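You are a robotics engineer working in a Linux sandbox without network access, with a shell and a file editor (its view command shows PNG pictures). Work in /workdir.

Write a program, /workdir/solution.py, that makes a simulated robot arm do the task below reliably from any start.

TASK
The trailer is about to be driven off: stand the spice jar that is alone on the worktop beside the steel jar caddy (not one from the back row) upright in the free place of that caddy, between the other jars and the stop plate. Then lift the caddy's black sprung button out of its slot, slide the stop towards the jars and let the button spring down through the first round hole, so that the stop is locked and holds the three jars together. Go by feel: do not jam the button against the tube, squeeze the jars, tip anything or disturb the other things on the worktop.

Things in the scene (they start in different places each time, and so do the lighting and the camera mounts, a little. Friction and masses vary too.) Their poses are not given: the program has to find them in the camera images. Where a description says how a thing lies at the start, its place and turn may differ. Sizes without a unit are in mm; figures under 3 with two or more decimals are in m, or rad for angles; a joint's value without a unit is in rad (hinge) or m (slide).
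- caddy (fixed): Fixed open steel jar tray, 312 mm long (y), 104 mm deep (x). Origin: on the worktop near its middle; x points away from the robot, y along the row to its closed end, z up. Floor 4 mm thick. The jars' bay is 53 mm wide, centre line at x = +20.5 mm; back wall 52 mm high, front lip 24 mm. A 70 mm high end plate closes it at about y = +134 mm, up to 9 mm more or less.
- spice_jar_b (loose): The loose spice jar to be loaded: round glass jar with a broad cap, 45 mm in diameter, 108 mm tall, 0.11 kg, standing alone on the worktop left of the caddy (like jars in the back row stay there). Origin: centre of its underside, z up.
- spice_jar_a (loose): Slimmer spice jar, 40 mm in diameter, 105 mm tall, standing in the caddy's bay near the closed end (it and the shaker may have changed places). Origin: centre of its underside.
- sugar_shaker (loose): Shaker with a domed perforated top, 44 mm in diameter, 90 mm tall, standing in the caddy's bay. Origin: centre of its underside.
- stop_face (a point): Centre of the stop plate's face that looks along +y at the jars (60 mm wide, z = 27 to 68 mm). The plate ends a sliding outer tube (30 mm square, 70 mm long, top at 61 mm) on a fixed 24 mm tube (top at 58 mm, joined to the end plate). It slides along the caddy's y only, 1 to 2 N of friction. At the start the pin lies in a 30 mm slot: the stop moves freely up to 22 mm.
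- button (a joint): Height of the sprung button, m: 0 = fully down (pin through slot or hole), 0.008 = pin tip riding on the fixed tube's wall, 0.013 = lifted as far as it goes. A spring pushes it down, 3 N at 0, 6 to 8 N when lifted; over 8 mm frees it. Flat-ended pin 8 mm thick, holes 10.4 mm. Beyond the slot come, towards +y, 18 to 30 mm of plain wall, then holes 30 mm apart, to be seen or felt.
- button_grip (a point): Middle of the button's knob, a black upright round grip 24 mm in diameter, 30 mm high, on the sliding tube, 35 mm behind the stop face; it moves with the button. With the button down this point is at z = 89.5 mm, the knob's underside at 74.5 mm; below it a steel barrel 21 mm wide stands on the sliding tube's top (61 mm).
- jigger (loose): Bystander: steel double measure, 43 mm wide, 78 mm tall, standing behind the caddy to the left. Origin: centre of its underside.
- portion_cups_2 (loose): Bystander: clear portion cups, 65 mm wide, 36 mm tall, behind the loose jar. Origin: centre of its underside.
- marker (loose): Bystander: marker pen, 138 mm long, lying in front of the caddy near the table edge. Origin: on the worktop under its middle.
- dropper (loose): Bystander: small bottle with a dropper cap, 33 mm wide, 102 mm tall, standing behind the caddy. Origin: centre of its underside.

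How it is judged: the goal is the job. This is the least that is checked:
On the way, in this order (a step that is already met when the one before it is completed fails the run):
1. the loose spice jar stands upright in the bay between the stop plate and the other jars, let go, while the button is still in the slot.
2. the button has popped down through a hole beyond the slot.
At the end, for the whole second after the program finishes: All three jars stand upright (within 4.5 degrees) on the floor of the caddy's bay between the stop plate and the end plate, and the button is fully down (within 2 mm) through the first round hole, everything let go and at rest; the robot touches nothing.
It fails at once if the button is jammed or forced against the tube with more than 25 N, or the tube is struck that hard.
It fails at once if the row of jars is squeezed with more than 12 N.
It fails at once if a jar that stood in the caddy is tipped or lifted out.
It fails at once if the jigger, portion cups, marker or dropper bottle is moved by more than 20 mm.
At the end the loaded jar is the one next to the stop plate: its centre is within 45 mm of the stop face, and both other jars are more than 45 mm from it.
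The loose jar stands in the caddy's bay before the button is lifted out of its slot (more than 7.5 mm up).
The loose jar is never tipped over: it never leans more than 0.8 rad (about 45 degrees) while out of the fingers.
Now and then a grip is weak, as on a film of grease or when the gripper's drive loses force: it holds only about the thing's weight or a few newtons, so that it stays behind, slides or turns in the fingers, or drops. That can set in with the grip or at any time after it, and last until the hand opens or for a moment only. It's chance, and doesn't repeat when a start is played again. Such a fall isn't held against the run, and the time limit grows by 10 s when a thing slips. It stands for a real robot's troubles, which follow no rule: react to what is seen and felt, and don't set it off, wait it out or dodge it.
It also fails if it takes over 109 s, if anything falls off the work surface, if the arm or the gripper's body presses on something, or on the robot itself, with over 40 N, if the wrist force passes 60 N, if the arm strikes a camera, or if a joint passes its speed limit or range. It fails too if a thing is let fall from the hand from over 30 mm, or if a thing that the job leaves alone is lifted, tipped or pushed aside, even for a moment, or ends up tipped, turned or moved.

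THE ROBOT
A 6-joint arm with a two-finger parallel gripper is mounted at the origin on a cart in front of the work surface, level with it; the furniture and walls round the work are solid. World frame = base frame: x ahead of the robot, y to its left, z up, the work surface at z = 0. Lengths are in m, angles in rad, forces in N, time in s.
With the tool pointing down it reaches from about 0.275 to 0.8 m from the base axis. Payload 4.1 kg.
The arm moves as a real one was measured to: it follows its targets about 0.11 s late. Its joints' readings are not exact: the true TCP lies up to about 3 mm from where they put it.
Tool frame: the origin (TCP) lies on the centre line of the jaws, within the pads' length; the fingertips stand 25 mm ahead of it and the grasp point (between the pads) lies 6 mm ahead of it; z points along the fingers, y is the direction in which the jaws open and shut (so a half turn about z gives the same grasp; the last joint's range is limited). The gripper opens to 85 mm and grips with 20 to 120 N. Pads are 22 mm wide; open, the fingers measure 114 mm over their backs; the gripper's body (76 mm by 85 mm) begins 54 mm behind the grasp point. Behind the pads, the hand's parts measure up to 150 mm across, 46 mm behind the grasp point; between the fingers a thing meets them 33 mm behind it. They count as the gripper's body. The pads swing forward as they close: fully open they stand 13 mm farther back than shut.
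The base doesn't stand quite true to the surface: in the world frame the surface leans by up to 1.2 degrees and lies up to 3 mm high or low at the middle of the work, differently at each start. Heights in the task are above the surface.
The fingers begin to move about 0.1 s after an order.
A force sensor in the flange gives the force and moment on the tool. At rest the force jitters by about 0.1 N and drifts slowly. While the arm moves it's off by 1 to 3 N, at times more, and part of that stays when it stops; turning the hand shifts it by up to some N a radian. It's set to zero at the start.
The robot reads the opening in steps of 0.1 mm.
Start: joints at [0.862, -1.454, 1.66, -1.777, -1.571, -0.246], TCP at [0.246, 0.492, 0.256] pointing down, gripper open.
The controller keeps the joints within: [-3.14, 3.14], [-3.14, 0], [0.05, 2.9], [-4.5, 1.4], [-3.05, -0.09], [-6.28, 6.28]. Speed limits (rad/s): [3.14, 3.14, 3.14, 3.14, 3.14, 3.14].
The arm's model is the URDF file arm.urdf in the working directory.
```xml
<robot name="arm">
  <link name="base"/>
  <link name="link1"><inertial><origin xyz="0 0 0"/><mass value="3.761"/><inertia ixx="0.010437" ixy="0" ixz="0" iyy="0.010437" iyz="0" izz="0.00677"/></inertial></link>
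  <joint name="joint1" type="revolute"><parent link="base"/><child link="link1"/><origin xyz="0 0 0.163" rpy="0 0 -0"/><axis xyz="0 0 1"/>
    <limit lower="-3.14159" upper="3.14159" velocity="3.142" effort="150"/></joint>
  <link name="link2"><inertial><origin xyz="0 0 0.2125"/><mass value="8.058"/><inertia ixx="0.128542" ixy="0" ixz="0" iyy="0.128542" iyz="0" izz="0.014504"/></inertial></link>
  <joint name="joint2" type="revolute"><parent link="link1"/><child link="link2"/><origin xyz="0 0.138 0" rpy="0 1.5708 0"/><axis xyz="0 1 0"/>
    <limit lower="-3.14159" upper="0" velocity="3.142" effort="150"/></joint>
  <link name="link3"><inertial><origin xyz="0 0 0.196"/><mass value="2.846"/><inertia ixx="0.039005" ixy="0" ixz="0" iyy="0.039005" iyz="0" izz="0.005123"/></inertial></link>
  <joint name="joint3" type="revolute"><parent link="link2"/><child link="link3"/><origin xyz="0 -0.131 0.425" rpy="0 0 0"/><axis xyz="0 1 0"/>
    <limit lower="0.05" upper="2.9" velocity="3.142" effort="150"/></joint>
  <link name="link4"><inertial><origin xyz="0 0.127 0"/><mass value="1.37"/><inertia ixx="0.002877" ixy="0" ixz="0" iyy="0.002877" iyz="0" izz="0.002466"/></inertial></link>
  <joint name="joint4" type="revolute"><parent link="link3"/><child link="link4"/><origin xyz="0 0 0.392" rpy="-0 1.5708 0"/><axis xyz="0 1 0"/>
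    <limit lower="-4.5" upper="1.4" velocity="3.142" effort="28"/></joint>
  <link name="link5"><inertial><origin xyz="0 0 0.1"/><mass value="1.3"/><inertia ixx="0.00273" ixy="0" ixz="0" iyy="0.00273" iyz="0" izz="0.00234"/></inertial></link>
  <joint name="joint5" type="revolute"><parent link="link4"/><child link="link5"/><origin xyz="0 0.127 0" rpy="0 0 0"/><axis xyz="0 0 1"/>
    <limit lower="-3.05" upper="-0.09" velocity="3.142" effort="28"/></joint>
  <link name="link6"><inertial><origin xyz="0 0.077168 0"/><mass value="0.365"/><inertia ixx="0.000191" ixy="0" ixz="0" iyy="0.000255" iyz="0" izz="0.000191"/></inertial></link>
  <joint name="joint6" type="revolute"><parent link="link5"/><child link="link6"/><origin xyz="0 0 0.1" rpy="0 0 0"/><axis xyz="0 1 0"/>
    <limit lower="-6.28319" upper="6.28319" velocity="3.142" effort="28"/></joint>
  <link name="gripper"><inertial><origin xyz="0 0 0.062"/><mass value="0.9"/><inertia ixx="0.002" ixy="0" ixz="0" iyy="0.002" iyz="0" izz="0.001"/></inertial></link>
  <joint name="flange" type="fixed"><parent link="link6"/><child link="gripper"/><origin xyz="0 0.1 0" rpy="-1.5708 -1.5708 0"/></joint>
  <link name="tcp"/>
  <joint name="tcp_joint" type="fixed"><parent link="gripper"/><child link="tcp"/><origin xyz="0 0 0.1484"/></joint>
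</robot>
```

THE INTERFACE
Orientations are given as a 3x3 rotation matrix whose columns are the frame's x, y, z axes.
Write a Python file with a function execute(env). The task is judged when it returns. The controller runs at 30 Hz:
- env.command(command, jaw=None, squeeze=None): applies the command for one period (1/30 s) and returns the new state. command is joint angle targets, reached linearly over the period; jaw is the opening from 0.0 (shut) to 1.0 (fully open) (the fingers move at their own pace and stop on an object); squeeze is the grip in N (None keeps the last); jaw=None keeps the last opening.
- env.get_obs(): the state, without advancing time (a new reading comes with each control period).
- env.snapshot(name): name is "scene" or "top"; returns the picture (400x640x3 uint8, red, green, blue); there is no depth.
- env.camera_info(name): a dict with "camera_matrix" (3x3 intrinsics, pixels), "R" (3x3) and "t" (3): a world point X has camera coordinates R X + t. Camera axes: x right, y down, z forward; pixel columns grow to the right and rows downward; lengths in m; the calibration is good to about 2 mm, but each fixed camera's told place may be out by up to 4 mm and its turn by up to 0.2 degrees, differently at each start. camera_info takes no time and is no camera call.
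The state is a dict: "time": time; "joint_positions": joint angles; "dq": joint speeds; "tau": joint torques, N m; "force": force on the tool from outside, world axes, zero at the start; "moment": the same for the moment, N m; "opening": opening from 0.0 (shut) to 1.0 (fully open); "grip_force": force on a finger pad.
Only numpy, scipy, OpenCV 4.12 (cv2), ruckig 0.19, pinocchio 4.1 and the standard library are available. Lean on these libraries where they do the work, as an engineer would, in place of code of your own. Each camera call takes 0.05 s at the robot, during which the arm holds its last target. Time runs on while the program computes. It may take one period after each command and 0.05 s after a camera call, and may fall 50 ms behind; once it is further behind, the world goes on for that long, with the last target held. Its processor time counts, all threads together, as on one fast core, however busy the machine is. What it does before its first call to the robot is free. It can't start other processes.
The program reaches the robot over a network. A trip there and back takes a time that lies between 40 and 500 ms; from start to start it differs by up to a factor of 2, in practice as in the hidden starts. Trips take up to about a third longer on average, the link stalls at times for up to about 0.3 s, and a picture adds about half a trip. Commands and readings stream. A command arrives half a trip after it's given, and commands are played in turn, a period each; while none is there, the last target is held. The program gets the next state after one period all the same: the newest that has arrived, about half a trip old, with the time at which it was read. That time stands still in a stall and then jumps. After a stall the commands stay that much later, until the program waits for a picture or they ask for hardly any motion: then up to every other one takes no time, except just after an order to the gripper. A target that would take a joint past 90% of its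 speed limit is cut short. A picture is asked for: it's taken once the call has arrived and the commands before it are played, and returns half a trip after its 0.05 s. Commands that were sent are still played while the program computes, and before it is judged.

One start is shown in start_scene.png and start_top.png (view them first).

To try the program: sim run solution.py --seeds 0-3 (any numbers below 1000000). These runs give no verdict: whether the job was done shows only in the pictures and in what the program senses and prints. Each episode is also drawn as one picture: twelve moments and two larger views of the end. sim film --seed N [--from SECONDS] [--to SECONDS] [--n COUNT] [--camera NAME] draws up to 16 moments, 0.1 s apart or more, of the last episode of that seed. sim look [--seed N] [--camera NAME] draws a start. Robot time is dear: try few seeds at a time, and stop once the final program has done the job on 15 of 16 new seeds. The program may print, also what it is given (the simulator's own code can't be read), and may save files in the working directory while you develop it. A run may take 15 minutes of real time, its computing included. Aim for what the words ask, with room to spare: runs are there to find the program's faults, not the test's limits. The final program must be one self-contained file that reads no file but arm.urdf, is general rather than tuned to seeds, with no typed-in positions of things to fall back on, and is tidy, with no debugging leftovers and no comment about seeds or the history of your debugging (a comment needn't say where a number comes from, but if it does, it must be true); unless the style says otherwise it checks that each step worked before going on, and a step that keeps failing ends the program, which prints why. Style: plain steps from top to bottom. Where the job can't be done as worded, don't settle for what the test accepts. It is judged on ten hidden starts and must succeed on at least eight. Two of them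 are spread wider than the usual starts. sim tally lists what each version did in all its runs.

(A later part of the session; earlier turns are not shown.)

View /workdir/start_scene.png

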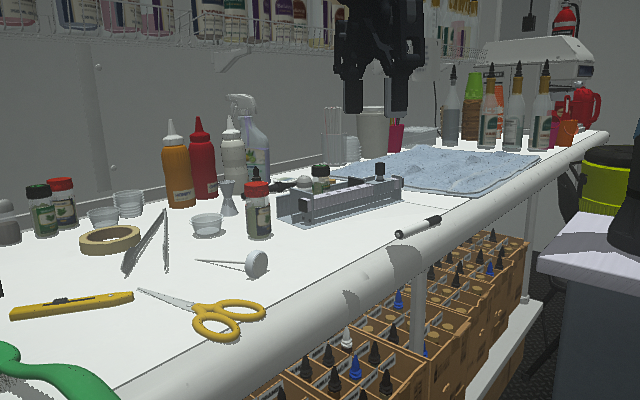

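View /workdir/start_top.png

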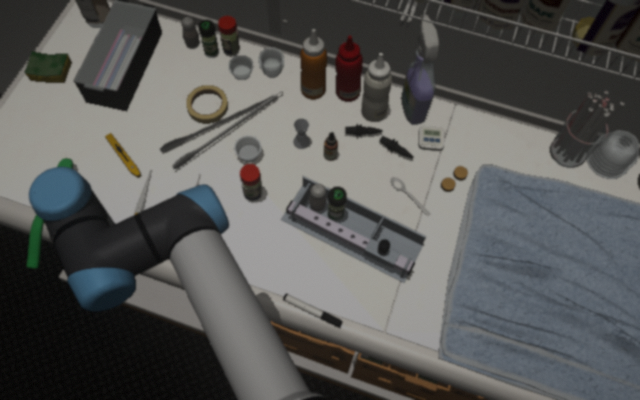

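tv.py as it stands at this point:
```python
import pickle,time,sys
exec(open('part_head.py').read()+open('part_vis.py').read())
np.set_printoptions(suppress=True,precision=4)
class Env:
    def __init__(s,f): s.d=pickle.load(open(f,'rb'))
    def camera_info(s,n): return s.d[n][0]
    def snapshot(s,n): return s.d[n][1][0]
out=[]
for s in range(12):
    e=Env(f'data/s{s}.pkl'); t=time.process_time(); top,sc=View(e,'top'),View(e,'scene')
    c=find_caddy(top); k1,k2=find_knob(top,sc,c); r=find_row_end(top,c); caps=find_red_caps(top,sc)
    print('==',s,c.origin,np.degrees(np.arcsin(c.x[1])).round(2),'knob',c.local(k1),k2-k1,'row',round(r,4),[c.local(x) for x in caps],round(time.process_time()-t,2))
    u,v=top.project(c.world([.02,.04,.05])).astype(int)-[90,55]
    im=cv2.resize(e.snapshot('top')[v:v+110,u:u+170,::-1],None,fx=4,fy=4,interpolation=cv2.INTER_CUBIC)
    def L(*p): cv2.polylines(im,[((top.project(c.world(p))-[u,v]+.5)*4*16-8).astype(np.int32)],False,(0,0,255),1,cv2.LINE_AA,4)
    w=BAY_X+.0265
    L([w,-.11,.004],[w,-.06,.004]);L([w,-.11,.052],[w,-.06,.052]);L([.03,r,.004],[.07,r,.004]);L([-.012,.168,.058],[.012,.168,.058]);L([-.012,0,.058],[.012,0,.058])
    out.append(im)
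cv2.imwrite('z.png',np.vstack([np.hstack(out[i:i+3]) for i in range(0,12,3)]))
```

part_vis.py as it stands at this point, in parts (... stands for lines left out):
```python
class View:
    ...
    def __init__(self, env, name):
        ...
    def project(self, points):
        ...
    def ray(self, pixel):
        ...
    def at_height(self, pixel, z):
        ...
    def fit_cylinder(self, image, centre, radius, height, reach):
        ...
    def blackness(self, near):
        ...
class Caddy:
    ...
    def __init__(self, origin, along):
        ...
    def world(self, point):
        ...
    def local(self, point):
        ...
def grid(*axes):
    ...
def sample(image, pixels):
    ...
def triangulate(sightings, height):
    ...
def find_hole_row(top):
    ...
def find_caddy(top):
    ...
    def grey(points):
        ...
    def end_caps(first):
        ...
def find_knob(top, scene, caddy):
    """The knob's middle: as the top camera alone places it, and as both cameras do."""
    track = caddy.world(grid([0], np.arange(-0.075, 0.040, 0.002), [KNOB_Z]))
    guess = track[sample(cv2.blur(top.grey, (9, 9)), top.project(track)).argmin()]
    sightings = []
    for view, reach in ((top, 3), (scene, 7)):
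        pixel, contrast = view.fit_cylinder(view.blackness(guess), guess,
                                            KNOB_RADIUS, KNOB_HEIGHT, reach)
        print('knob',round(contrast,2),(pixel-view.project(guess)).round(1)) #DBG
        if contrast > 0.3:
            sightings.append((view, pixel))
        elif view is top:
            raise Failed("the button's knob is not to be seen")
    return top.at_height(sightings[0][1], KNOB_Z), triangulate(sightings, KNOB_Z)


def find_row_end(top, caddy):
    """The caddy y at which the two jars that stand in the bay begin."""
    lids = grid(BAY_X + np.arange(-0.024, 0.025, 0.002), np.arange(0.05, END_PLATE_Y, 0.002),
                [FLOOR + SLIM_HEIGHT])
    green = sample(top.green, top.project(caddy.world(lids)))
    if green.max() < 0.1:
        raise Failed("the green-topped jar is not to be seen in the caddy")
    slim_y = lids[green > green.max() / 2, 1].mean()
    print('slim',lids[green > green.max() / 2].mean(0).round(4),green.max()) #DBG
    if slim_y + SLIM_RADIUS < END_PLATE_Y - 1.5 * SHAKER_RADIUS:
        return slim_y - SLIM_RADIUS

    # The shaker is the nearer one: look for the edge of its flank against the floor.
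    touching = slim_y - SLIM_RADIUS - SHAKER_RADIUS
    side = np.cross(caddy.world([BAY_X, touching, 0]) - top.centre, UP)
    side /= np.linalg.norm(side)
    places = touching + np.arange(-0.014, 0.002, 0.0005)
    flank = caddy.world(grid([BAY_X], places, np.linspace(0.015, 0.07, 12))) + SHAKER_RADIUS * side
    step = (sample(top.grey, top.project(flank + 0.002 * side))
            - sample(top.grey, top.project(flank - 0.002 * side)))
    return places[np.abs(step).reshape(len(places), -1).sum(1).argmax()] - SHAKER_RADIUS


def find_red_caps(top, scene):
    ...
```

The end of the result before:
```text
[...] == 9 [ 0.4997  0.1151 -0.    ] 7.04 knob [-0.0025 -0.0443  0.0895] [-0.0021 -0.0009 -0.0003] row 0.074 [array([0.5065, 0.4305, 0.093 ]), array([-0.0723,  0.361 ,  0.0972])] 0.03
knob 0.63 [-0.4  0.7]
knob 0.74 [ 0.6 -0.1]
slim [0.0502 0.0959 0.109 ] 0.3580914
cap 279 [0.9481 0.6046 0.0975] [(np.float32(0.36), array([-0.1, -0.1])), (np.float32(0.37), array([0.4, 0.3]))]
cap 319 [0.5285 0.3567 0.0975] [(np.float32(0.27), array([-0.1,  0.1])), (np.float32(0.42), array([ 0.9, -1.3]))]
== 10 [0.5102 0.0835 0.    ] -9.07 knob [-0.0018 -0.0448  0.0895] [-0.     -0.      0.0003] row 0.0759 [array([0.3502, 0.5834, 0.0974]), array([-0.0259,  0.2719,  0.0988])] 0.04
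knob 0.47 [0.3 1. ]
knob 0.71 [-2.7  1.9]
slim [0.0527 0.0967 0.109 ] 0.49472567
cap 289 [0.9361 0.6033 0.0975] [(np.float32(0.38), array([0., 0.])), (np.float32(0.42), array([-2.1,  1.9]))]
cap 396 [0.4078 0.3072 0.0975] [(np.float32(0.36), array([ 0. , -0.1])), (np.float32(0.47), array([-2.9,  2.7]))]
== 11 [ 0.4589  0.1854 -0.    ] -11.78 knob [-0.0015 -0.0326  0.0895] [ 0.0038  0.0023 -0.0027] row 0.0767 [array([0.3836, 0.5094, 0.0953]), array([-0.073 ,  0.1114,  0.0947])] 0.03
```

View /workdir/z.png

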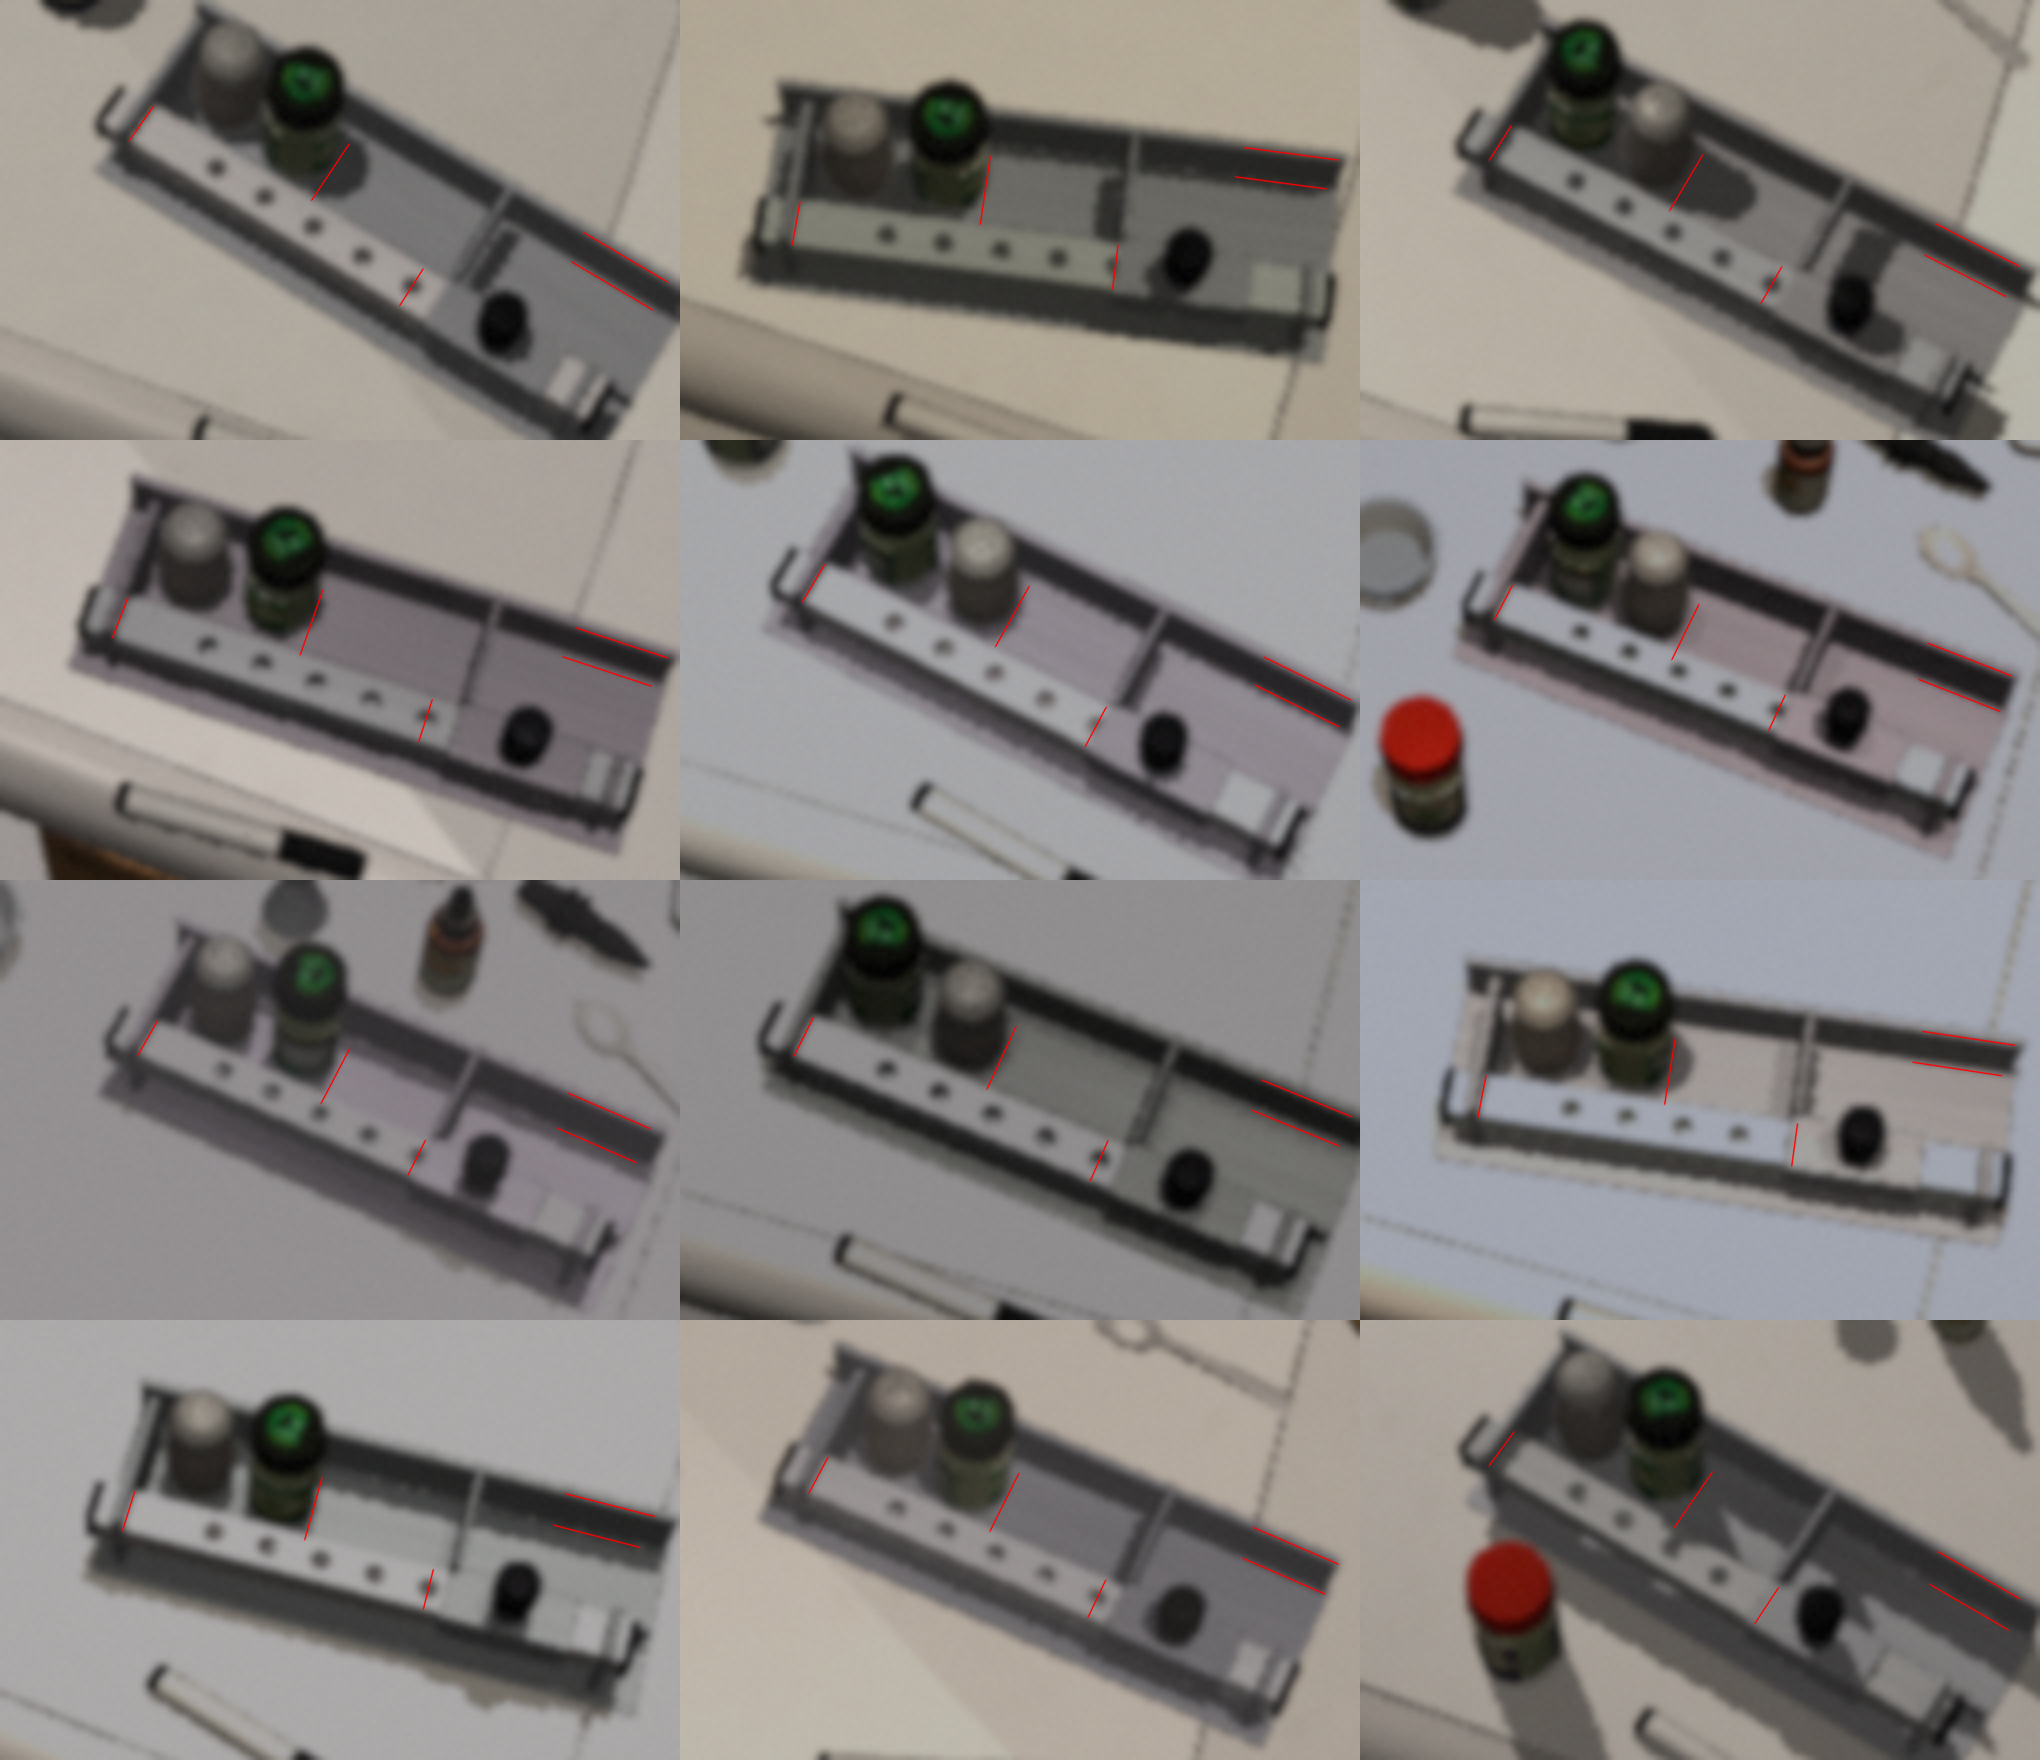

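```bash
cd /workdir; python3 - <<'E'
s=open('part_vis.py').read()
a=s.index('    sightings = []\n    for view, reach'); b=s.index('def find_row_end')
s=s[:a]+'''    # From above, the shaded barrel makes one black patch with the knob.
    barrel = 0.010
    pixel, contrast = top.fit_cylinder(top.blackness(guess), guess - UP * barrel / 2,
                                       KNOB_RADIUS, KNOB_HEIGHT + barrel, 3)
    if contrast < 0.25:
        raise Failed("the button's knob is not to be seen")
    from_top = top.at_height(pixel, KNOB_Z - barrel / 2) + UP * barrel / 2
    sightings = [(top, top.project(from_top))]
    pixel, contrast = scene.fit_cylinder(scene.blackness(from_top), from_top,
                                         KNOB_RADIUS, KNOB_HEIGHT, 8)
    if contrast > 0.4:
        sightings.append((scene, pixel))
    return from_top, triangulate(sightings, KNOB_Z)


'''+s[b:]
s=''.join(l for l in s.splitlines(True) if '#DBG' not in l)
open('part_vis.py','w').write(s)
E
python3 tv.py
cat > part_arm.py <<'E'

# ---------------------------------------------------------------- moving and feeling

def profile(start, goal, speed, acceleration):
    """A smooth straight motion, one point per control period."""
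    length = np.linalg.norm(goal - start)
    if length < 1e-6:
        return [goal]
    limits, motion = InputParameter(1), Trajectory(1)
    limits.target_position = [length]
    limits.max_velocity, limits.max_acceleration = [speed], [acceleration]
    limits.max_jerk = [8 * acceleration]
    Ruckig(1).calculate(limits, motion)
    times = np.linspace(0, motion.duration, int(motion.duration / DT) + 2)[1:]
    return [start + (goal - start) * motion.at_time(t)[0][0] / length for t in times]


class Arm:
    """The arm: `target` and `rotation` are what it is told, `position` and `force` what it reports."""

    def __init__(self, env):
        self.env = env
        self.model = pin.buildModelFromUrdf("arm.urdf")
        self.data = self.model.createData()
        self.tcp = self.model.getFrameId("tcp")
        self.state = env.get_obs()
        self.joints = np.array(self.state["joint_positions"])
        self.jaw, self.squeeze = 1.0, None
        self.send(self.joints)

    def forward(self, joints):
        pin.framesForwardKinematics(self.model, self.data, np.asarray(joints))
        pose = self.data.oMf[self.tcp]
        return pose.translation.copy(), pose.rotation.copy()

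    def inverse(self, position, rotation):
        joints = self.joints.copy()
        for _ in range(50):
            p, r = self.forward(joints)
            error = np.r_[position - p, pin.log3(rotation @ r.T)]
            if np.abs(error).max() < 1e-6:
                return joints
            jacobian = pin.computeFrameJacobian(self.model, self.data, joints, self.tcp,
                                                pin.LOCAL_WORLD_ALIGNED)
            step = np.linalg.solve(jacobian, error)
            joints += step * min(1, 0.2 / np.abs(step).max())
        raise Failed("a place is out of the arm's reach")

    def send(self, joints):
        before = self.state["time"]
        self.state = self.env.command(joints, jaw=self.jaw, squeeze=self.squeeze)
        self.fresh = self.state["time"] > before
        self.joints = joints
        self.target, self.rotation = self.forward(joints)
        self.position = self.forward(self.state["joint_positions"])[0]
        self.force = np.asarray(self.state["force"])
        self.opening = self.state["opening"] * FULL_OPENING

    def step(self, target):
        self.send(self.inverse(target, self.rotation))

    def wait(self, seconds):
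        """Hold still; returns the mean force meanwhile."""
        forces = []
        for _ in range(round(seconds / DT)):
            self.send(self.joints)
            forces.append(self.force)
        return np.mean(forces, axis=0)

    def settle(self):
        """Hold still until the readings have caught up with the commands."""
        for _ in range(round(1.5 / DT)):
            self.send(self.joints)
            if (self.fresh and np.linalg.norm(self.position - self.target) < 0.0005
                    and np.abs(self.state["dq"]).max() < 0.01):
                break

    def swing(self, joints):
        for point in profile(self.joints, joints, 1.5, 3.0):
            self.send(point)

    def move(self, goal, speed, acceleration=0.6):
        for point in profile(self.target, goal, speed, acceleration):
            self.step(point)

    def set_jaws(self, opening, squeeze=None):
        self.jaw, self.squeeze = opening / FULL_OPENING, squeeze

E
cat > exp1.py <<'E'
FULL_OPENING=.085
def feel(arm,d,L,v,thr):
    z=arm.wait(.3)
    for p in profile(arm.target,arm.target+d*L,v,.05):
        arm.step(p)
        if -(arm.force-z)@d>thr: return arm.position
def run(env):
    arm=Arm(env); look=arm.joints+np.array([.35,-.2,.25,-.05,0,0]); arm.swing(look)
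    top,sc=View(env,'top'),View(env,'scene')
    c=find_caddy(top); k1,k2=find_knob(top,sc,c); r=find_row_end(top,c); cap=min(find_red_caps(top,sc),key=lambda p:np.linalg.norm(p-c.origin))
    c.origin=c.origin+k2-k1
    y=c.x*np.sign(c.x@arm.rotation[:,1]); R=np.c_[np.cross(y,-UP),y,-UP]; print(arm.rotation)
    g=cap+UP*(CAP_HEIGHT/2-.004)
    arm.set_jaws(.075,40)
    arm.swing(arm.inverse(g+UP*.07,R)); arm.move(g,.1); arm.settle(); mark('grip')
    arm.set_jaws(0,40); arm.wait(1.5); mark('lift')
    arm.move(g+UP*.13,.15); h=JAR_HEIGHT-.004; yy=r-.0225-.007
    arm.move(c.world([BAY_X-.004,yy,h+.13]),.15); arm.settle(); save('held',env.snapshot('scene'));mark('down')
    arm.move(c.world([BAY_X-.004,yy,h+.07]),.1);arm.move(c.world([BAY_X-.004,yy,h+.036]),.02); arm.settle(); mark('wall')
    p=feel(arm,c.x,.016,.003,2.); print('wall',c.local(p)); mark('back')
    arm.move(p-c.x*.0045,.02); arm.move(arm.target-UP*.022,.02); arm.settle(); mark('floor')
    p=feel(arm,-UP,.02,.003,2.5); print('floor',c.local(p)); arm.move(p+UP*.0002,.02); arm.settle(); mark('open')
    arm.set_jaws(.065); arm.wait(1.); arm.move(arm.target+UP*.06,.1); arm.set_jaws(.042,20)
    k=c.world([c.local(p)[0]-BAY_X,c.local(k2)[1],c.local(p)[2]-h-FLOOR+.100])
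    arm.move(k+UP*.065,.1); arm.move(k,.06); arm.settle(); mark('knob')
    for o in np.linspace(.034,.018,60): arm.set_jaws(o,20); arm.wait(DT)
    arm.set_jaws(0,20); arm.wait(1.); mark('up')
    arm.move(k+UP*.0105,.008); arm.wait(1.);save('up',env.snapshot('scene')); mark('slide')
    arm.move(arm.target+c.y*(-c.local(k2)[1]-.006),.01); arm.wait(1.); mark('lower')
    arm.move(arm.target-UP*.003,.002); arm.wait(1.); mark('seek')
    print(feel(arm,c.y,.009,.0015,5)); arm.move(arm.target-c.y*.0015,.01); arm.wait(1.); mark('drop')
    arm.set_jaws(.042); arm.wait(1.); arm.move(arm.target+UP*.08,.1); arm.swing(look);save('end',env.snapshot('scene'));save('endtop',env.snapshot('top'))
E
cat > logger.py <<'E'

import pickle
np.set_printoptions(suppress=True,precision=4)
LOG=[];MARKS=[];PICS=[]
def mark(n): MARKS.append((len(LOG),n))
def save(n,im): cv2.imwrite(f'data/{n}.png',im[...,::-1])
_send=Arm.send
def _s(self,j):
    _send(self,j); LOG.append(np.r_[self.state['time'],self.target,self.position,self.force,self.opening,self.state['grip_force'],self.state['moment']])
Arm.send=_s
def execute(env):
    name='%.5f'%env.camera_info('scene')['t'][0]
    try: run(env)
    finally:
        print('log',name); pickle.dump((np.array(LOG),MARKS,PICS),open(f'data/log_{name}.pkl','wb'))
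E
cat > plot.py <<'E'
import sys,pickle,numpy as np,cv2
L,M,_=pickle.load(open(f'data/log_{sys.argv[1]}.pkl','rb'))
a=int(sys.argv[2]) if len(sys.argv)>2 else 0; b=int(sys.argv[3]) if len(sys.argv)>3 else len(L)
print(M); L=L[a:b]; W=1800
def panel(Y,name,H=300):
    im=np.full((H,W,3),255,np.uint8); lo,hi=Y.min(),Y.max()+1e-6; f=lambda y:(H-15-(y-lo)/(hi-lo)*(H-30)); X=np.linspace(50,W-5,len(Y))
    st=10**np.floor(np.log10((hi-lo)/2)); st*=2 if (hi-lo)/st>12 else 1
    for t in np.arange(np.ceil(lo/st)*st,hi,st): cv2.line(im,(50,int(f(t))),(W,int(f(t))),(225,)*3); cv2.putText(im,'%.4g'%round(t,5),(0,int(f(t))),0,.45,(0,0,0))
    for i,n in M:
        if a<=i<a+len(Y): cv2.line(im,(int(X[i-a]),0),(int(X[i-a]),H),(170,)*3); cv2.putText(im,n[:9],(int(X[i-a]),12+12*(M.index((i,n))%3)),0,.4,(0,0,0))
    for k in range(Y.shape[1]): cv2.polylines(im,[np.c_[X,f(Y[:,k])].astype(np.int32)],False,[(0,0,255),(0,160,0),(255,0,0)][k%3],1,cv2.LINE_AA)
    cv2.putText(im,name,(60,H-5),0,.6,(0,0,0)); return im
cv2.imwrite('z.png',np.vstack([panel(L[:,7:10],'force',450),panel((L[:,4:7]-L[0,4:7])*1e3,'pos'),panel(((L[:,1:4]-L[:,4:7])*1e3).clip(-3,3),'err',200),panel(L[:,10:12]*[1e3,1],'open/grip',200)]))
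E
cat part_head.py part_vis.py part_arm.py exp1.py logger.py > dev.py; sim run dev.py --seeds 0; python3 plot.py 0.55950
```

View /workdir/z.png

```text
== 0 [0.4525 0.0992 0.    ] -12.43 knob [-0.0006 -0.0523  0.0895] [-0.0023 -0.0009 -0.001 ] row 0.0772 [array([0.3796, 0.5973, 0.1   ]), array([0.0655, 0.2568, 0.0987])] 0.15
== 1 [ 0.442   0.1177 -0.    ] 11.14 knob [-0.0011 -0.034   0.0895] [ 0.0016  0.0008 -0.0012] row 0.0748 [array([0.585 , 0.3839, 0.0935]), array([-0.0089,  0.3209,  0.0979])] 0.04
== 2 [0.4845 0.0973 0.    ] -10.58 knob [ 0.0034 -0.0446  0.0895] [-0.0014 -0.0002 -0.0051] row 0.0769 [array([0.3681, 0.5861, 0.0983]), array([0.0819, 0.2746, 0.0956])] 0.04
== 3 [0.4202 0.0638 0.    ] 2.08 knob [ 0.0023 -0.0501  0.0895] [ 0.0012  0.0006 -0.0028] row 0.0753 [array([0.5462, 0.5217, 0.1008]), array([0.1483, 0.3564, 0.0963])] 0.03
== 4 [0.4325 0.1292 0.    ] -10.54 knob [-0.0012 -0.0373  0.0895] [0.0025 0.0007 0.0025] row 0.0747 [array([0.4147, 0.5612, 0.0953]), array([0.0767, 0.2621, 0.0984])] 0.04
== 5 [0.5843 0.1403 0.    ] -5.92 knob [ 0.0029 -0.0372  0.0895] [ 0.0024  0.0014 -0.0019] row 0.076 [array([0.3145, 0.4988, 0.0989]), array([-0.1078,  0.1646,  0.0973])] 0.03
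== 6 [ 0.601   0.1451 -0.    ] -3.13 knob [-0.0013 -0.0386  0.0895] [0.0011 0.0005 0.0007] row 0.0705 [array([0.3215, 0.4796, 0.0973]), array([-0.2128,  0.2978,  0.1006])] 0.04
== 7 [0.4318 0.1024 0.    ] -7.08 knob [-0.0012 -0.0465  0.0895] [-0.0005  0.     -0.003 ] row 0.0756 [array([0.4526, 0.5629, 0.1019]), array([0.1703, 0.2183, 0.0979])] 0.03
== 8 [ 0.4542  0.0957 -0.    ] 7.17 knob [-0.0007 -0.0328  0.0895] [0.0021 0.0009 0.0007] row 0.073 [array([0.5514, 0.4441, 0.0965]), array([0.0268, 0.2892, 0.0978])] 0.03
== 9 [ 0.4997  0.1151 -0.    ] 7.04 knob [-0.0015 -0.0444  0.0895] [-0.0025 -0.0012 -0.0004] row 0.074 [array([0.5065, 0.4305, 0.093 ]), array([-0.0723,  0.361 ,  0.0972])] 0.03
== 10 [0.5102 0.0835 0.    ] -9.07 knob [-0.0008 -0.0447  0.0895] [-0.0005 -0.0002  0.0003] row 0.0759 [array([0.3502, 0.5834, 0.0974]), array([-0.0259,  0.2719,  0.0988])] 0.04
== 11 [ 0.4589  0.1854 -0.    ] -11.78 knob [-0.0009 -0.0325  0.0895] [ 0.0036  0.0022 -0.0027] row 0.0767 [array([0.3836, 0.5094, 0.0953]), array([-0.073 ,  0.1114,  0.0947])] 0.03
seed 0: ran (54.11 s)
  peaks (forces smoothed over 0.04 s; joint_speed as a share of its limit): {'wrist_N': 27.92, 'joint_speed': 0.34}
  printed:
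    [[ 0.1125  0.9936  0.    ]
     [ 0.9936 -0.1125 -0.    ]
     [-0.      0.     -1.    ]]
    wall [0.0521 0.0478 0.1398]
    floor [0.0476 0.0478 0.1082]
    [0.447  0.0977 0.1064]
    log 0.55950
seed 0 drawn, picture: /workdir/pics/film_14_0.png
1 run
[(120, 'grip'), (165, 'lift'), (270, 'down'), (366, 'wall'), (449, 'back'), (512, 'floor'), (641, 'open'), (798, 'knob'), (888, 'up'), (960, 'slide'), (1132, 'lower'), (1209, 'seek'), (1380, 'drop')]
```

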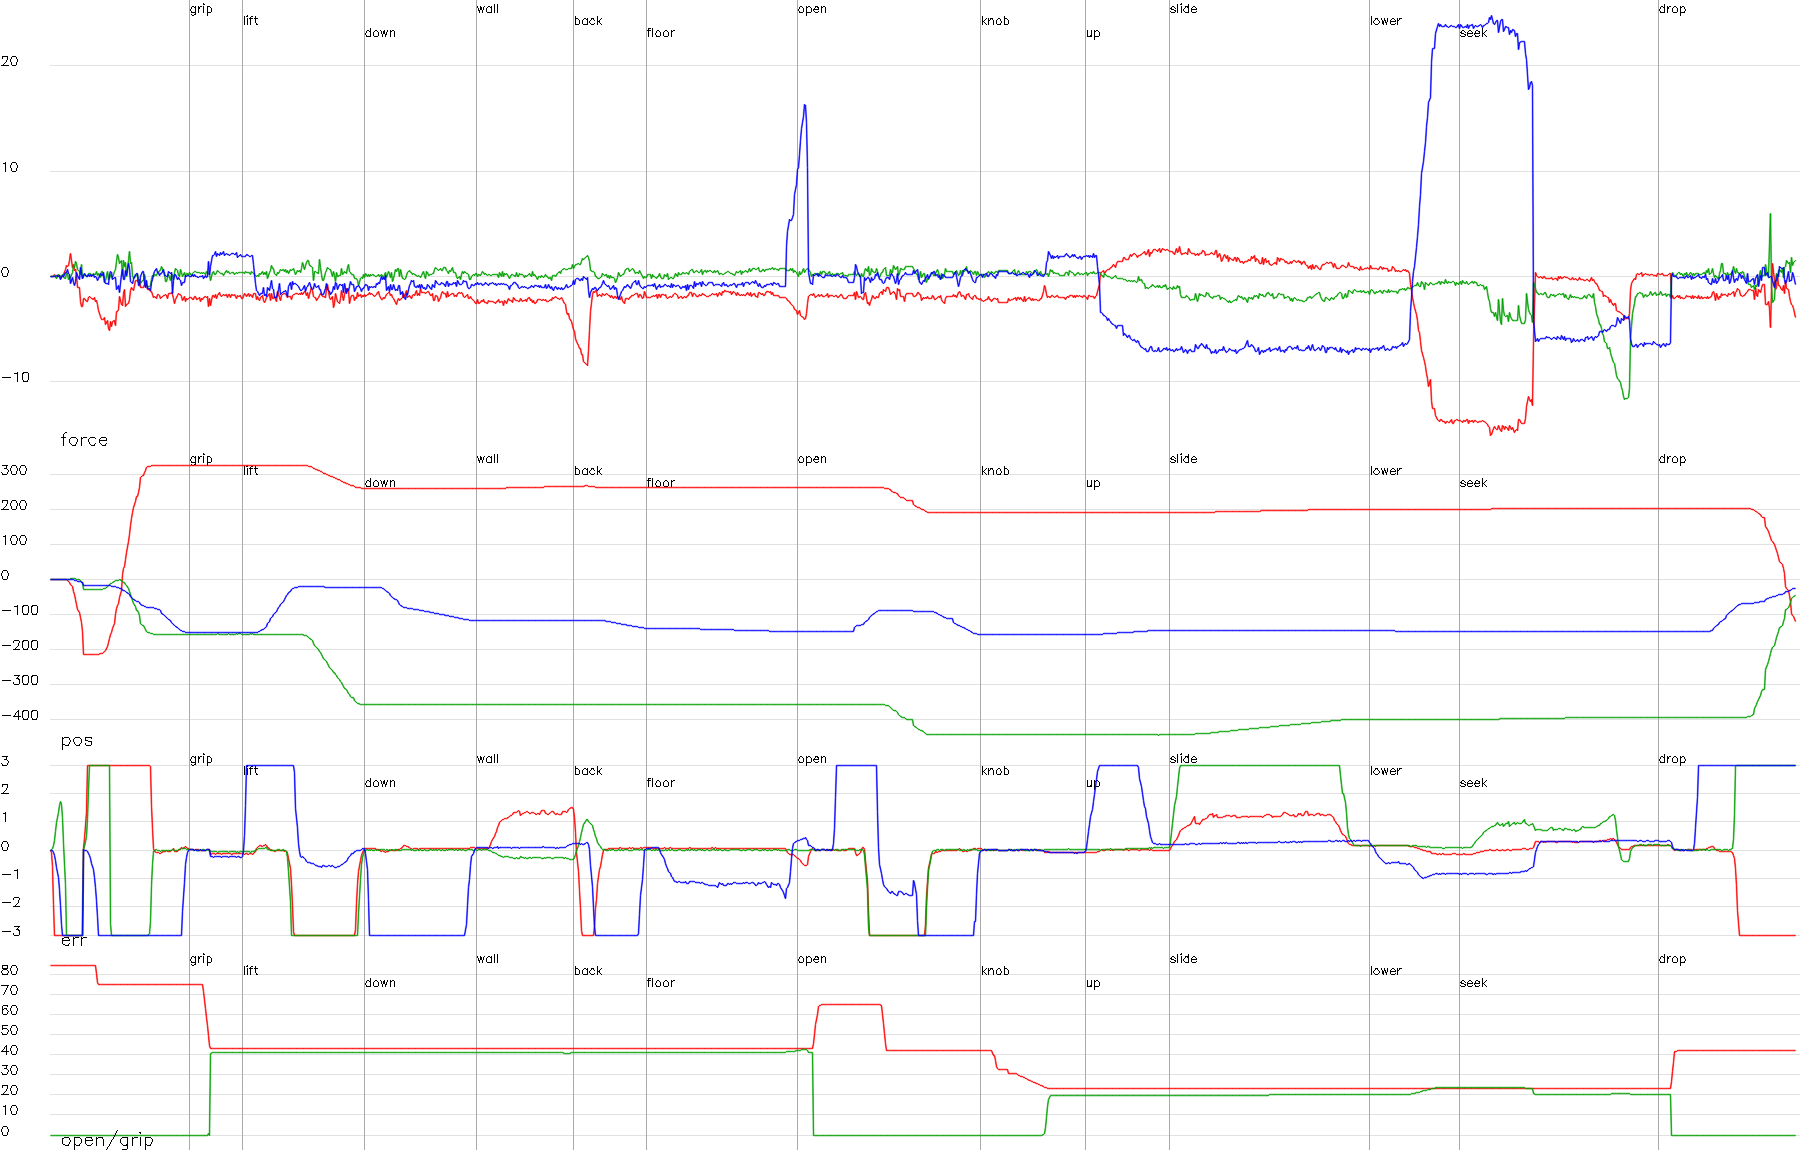

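```bash
cd /workdir; python3 -c "
import cv2,numpy as np
a=[cv2.imread(f'data/{n}.png')[90:250,270:470] for n in ('held','up','end')]+[cv2.imread('data/endtop.png')[180:340,270:470]]
a=[cv2.resize(x,None,fx=4,fy=4,interpolation=cv2.INTER_CUBIC) for x in a]
cv2.imwrite('z.png',np.vstack([np.hstack(a[:2]),np.hstack(a[2:])]))
import pickle
np.set_printoptions(suppress=True,precision=2,linewidth=200)
L=pickle.load(open('data/log_0.55950.pkl','rb'))[0]; L[:,1:7]*=1e3;L[:,10]*=1e3
print(L[[110,160,250,855,860,880]]);print(L[1160:1200:3]);print(L[1262:1360:3])"
```

View /workdir/z.png

View /workdir/pics/film_14_0.png

```text
[[  4.5  571.69 335.94 105.2  571.71 335.93 114.88  -1.69   0.11  -0.17  75.     0.     0.01   0.06   0.01]
 [  6.17 571.69 335.94 105.2  571.83 336.01 105.45  -2.09   0.39   2.22  43.36  41.2    0.09   0.01   0.01]
 [  9.15 507.73 140.56 233.09 526.08 196.48 233.61  -1.38   0.69  -0.89  43.36  41.     0.04   0.06  -0.  ]
 [ 29.8  436.09  47.79  99.28 436.17  47.78  99.34  -1.78   0.18   1.31  23.65   8.79   0.02   0.04   0.  ]
 [ 29.97 436.09  47.79  99.28 436.17  47.77  99.37  -1.8    0.53   1.95  23.32  19.55   0.04   0.16   0.01]
 [ 30.63 436.09  47.79  99.28 436.18  47.75  99.38  -2.06   0.09   1.91  23.32  19.55   0.03   0.15   0.01]]
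[[ 40.46 446.06  93.02 107.92 445.9   92.87 108.38   0.53  -1.19  -6.32  23.32  20.04  -0.46  -0.47  -0.  ]
 [ 40.56 446.06  93.02 107.72 445.9   92.88 108.2    0.67  -1.35  -6.36  23.32  20.05  -0.45  -0.46  -0.  ]
 [ 40.67 446.06  93.02 107.52 445.91  92.86 108.     0.22  -1.14  -6.    23.32  20.08  -0.44  -0.43  -0.  ]
 [ 40.77 446.06  93.02 107.33 445.95  92.88 107.91  -2.01  -1.    -0.48  23.32  20.65  -0.39   0.24   0.  ]
 [ 40.86 446.06  93.02 107.13 445.96  92.88 107.87  -3.62  -0.86   2.72  23.32  21.01  -0.36   0.68   0.02]
 [ 40.96 446.06  93.02 106.93 446.01  92.89 107.82  -5.35  -0.96   6.66  23.32  21.46  -0.33   1.2    0.02]
 [ 41.08 446.06  93.02 106.78 446.07  92.9  107.78  -7.78  -0.81  10.94  23.32  21.99  -0.29   1.79   0.04]
 [ 41.15 446.06  93.02 106.78 446.09  92.92 107.74  -9.26  -0.65  14.22  23.32  22.36  -0.26   2.2    0.03]
 [ 41.25 446.06  93.02 106.78 446.12  92.92 107.69  -9.86  -0.56  17.04  23.32  22.8   -0.2    2.41   0.05]
 [ 41.35 446.06  93.02 106.78 446.19  92.93 107.65 -12.57  -0.77  21.62  23.32  23.37  -0.17   3.19   0.06]
 [ 41.42 446.06  93.02 106.78 446.2   92.93 107.62 -13.65  -0.67  23.72  23.32  23.62  -0.17   3.49   0.06]
 [ 41.57 446.06  93.02 106.78 446.21  92.94 107.63 -13.61  -0.76  23.91  23.32  23.65  -0.18   3.53   0.06]
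 [ 41.65 446.06  93.02 106.78 446.21  92.95 107.62 -13.86  -0.7   23.78  23.32  23.65  -0.17   3.53   0.06]
 [ 41.77 446.06  93.02 106.78 446.2   92.93 107.62 -13.83  -0.66  23.74  23.32  23.65  -0.17   3.54   0.06]]
[[ 43.88 446.52  95.13 106.78 446.49  94.19 107.55 -14.02  -4.5   22.35  23.32  23.6   -1.14   3.57   0.07]
 [ 43.88 446.55  95.27 106.78 446.49  94.19 107.55 -14.02  -4.5   22.35  23.32  23.6   -1.14   3.57   0.07]
 [ 44.06 446.58  95.42 106.78 446.55  94.57 107.47 -11.49  -3.19  17.77  23.32  23.05  -0.8    2.89   0.06]
 [ 44.17 446.62  95.56 106.78 446.55  94.65 107.4  -11.72  -3.7   18.53  23.32  23.09  -1.01   2.99   0.07]
 [ 44.27 446.65  95.71 106.78 446.35  95.02 106.88   0.33  -1.2   -6.25  23.32  20.39  -0.41  -0.39   0.  ]
 [ 44.36 446.68  95.86 106.78 446.39  95.13 106.57  -0.15  -1.72  -6.17  23.32  20.39  -0.46  -0.35   0.01]
 [ 44.47 446.71  96.   106.78 446.42  95.3  106.49  -0.25  -1.71  -5.95  23.32  20.38  -0.49  -0.34   0.01]
 [ 44.58 446.74  96.15 106.78 446.47  95.47 106.49  -0.17  -1.51  -5.91  23.32  20.38  -0.49  -0.33   0.01]
 [ 44.63 446.78  96.3  106.78 446.48  95.55 106.47  -0.2   -2.01  -5.87  23.32  20.38  -0.5   -0.33   0.01]
 [ 44.71 446.81  96.44 106.78 446.52  95.64 106.49  -0.36  -1.81  -5.93  23.32  20.38  -0.49  -0.32   0.01]
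 [ 44.87 446.84  96.59 106.78 446.56  95.88 106.49  -0.22  -1.82  -5.99  23.32  20.38  -0.5   -0.33   0.01]
 [ 44.94 446.87  96.73 106.78 446.58  95.99 106.48  -0.18  -1.69  -5.96  23.32  20.38  -0.5   -0.33   0.01]
 [ 45.07 446.91  96.88 106.78 446.61  96.18 106.49  -0.12  -1.7   -6.02  23.32  20.39  -0.5   -0.33   0.01]
 [ 45.13 446.94  97.03 106.78 446.65  96.26 106.49  -0.16  -2.02  -5.93  23.32  20.38  -0.5   -0.33   0.01]
 [ 45.27 446.97  97.17 106.78 446.68  96.46 106.48  -0.33  -1.76  -5.97  23.32  20.38  -0.51  -0.32   0.  ]
 [ 45.35 447.    97.32 106.78 446.72  96.6  106.48  -0.32  -2.07  -5.98  23.32  20.38  -0.5   -0.32   0.02]
 [ 45.48 447.03  97.47 106.78 446.75  96.78 106.49  -0.43  -2.06  -5.99  23.32  20.38  -0.51  -0.32   0.01]
 [ 45.56 447.07  97.61 106.78 446.77  96.87 106.49  -0.32  -2.13  -6.04  23.32  20.39  -0.5   -0.32   0.  ]
 [ 45.64 447.1   97.76 106.78 446.79  96.95 106.48  -0.41  -1.81  -6.19  23.32  20.39  -0.51  -0.31   0.01]
 [ 45.73 447.13  97.9  106.78 446.84  97.1  106.48  -0.3   -1.79  -5.76  23.32  20.39  -0.5   -0.31   0.01]
 [ 45.85 447.16  98.05 106.78 446.86  97.24 106.49  -0.16  -2.04  -5.77  23.32  20.38  -0.5   -0.32   0.01]
 [ 45.95 447.2   98.2  106.78 446.9   97.4  106.49  -0.52  -2.47  -5.86  23.32  20.39  -0.65  -0.26   0.01]
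 [ 46.08 447.23  98.34 106.78 446.92  97.49 106.48  -1.05  -4.11  -5.67  23.32  20.41  -1.04  -0.11   0.01]
 [ 46.17 447.26  98.49 106.78 446.94  97.56 106.49  -1.46  -4.97  -5.31  23.32  20.43  -1.32   0.     0.01]
 [ 46.27 447.29  98.64 106.78 446.96  97.62 106.48  -1.84  -6.25  -5.03  23.32  20.46  -1.6    0.11   0.01]
 [ 46.32 447.32  98.78 106.78 446.96  97.65 106.46  -2.07  -6.85  -5.04  23.32  20.47  -1.74   0.17   0.01]
 [ 46.44 447.36  98.93 106.78 446.98  97.72 106.46  -2.55  -7.69  -4.7   23.32  20.5   -2.04   0.28   0.02]
 [ 46.56 447.33  98.81 106.78 446.99  97.77 106.45  -2.59  -8.9   -4.75  23.32  20.52  -2.28   0.38   0.02]
 [ 46.67 447.14  97.95 106.78 447.    97.83 106.44  -3.39  -9.85  -4.08  23.32  20.56  -2.57   0.51   0.02]
 [ 46.75 447.04  97.51 106.78 447.03  97.88 106.44  -3.61 -10.9   -4.17  23.32  20.59  -2.86   0.61   0.03]
 [ 46.84 447.04  97.51 106.78 447.03  97.92 106.43  -3.99 -11.63  -3.9   23.32  20.6   -3.09   0.7    0.03]
 [ 46.91 447.04  97.51 106.78 447.04  97.81 106.44  -3.57 -10.66  -4.22  23.32  20.57  -2.83   0.56   0.02]
 [ 47.05 447.04  97.51 106.78 446.92  97.44 106.43  -0.55  -3.59  -6.72  23.32  20.32  -0.97  -0.25   0.01]]
```

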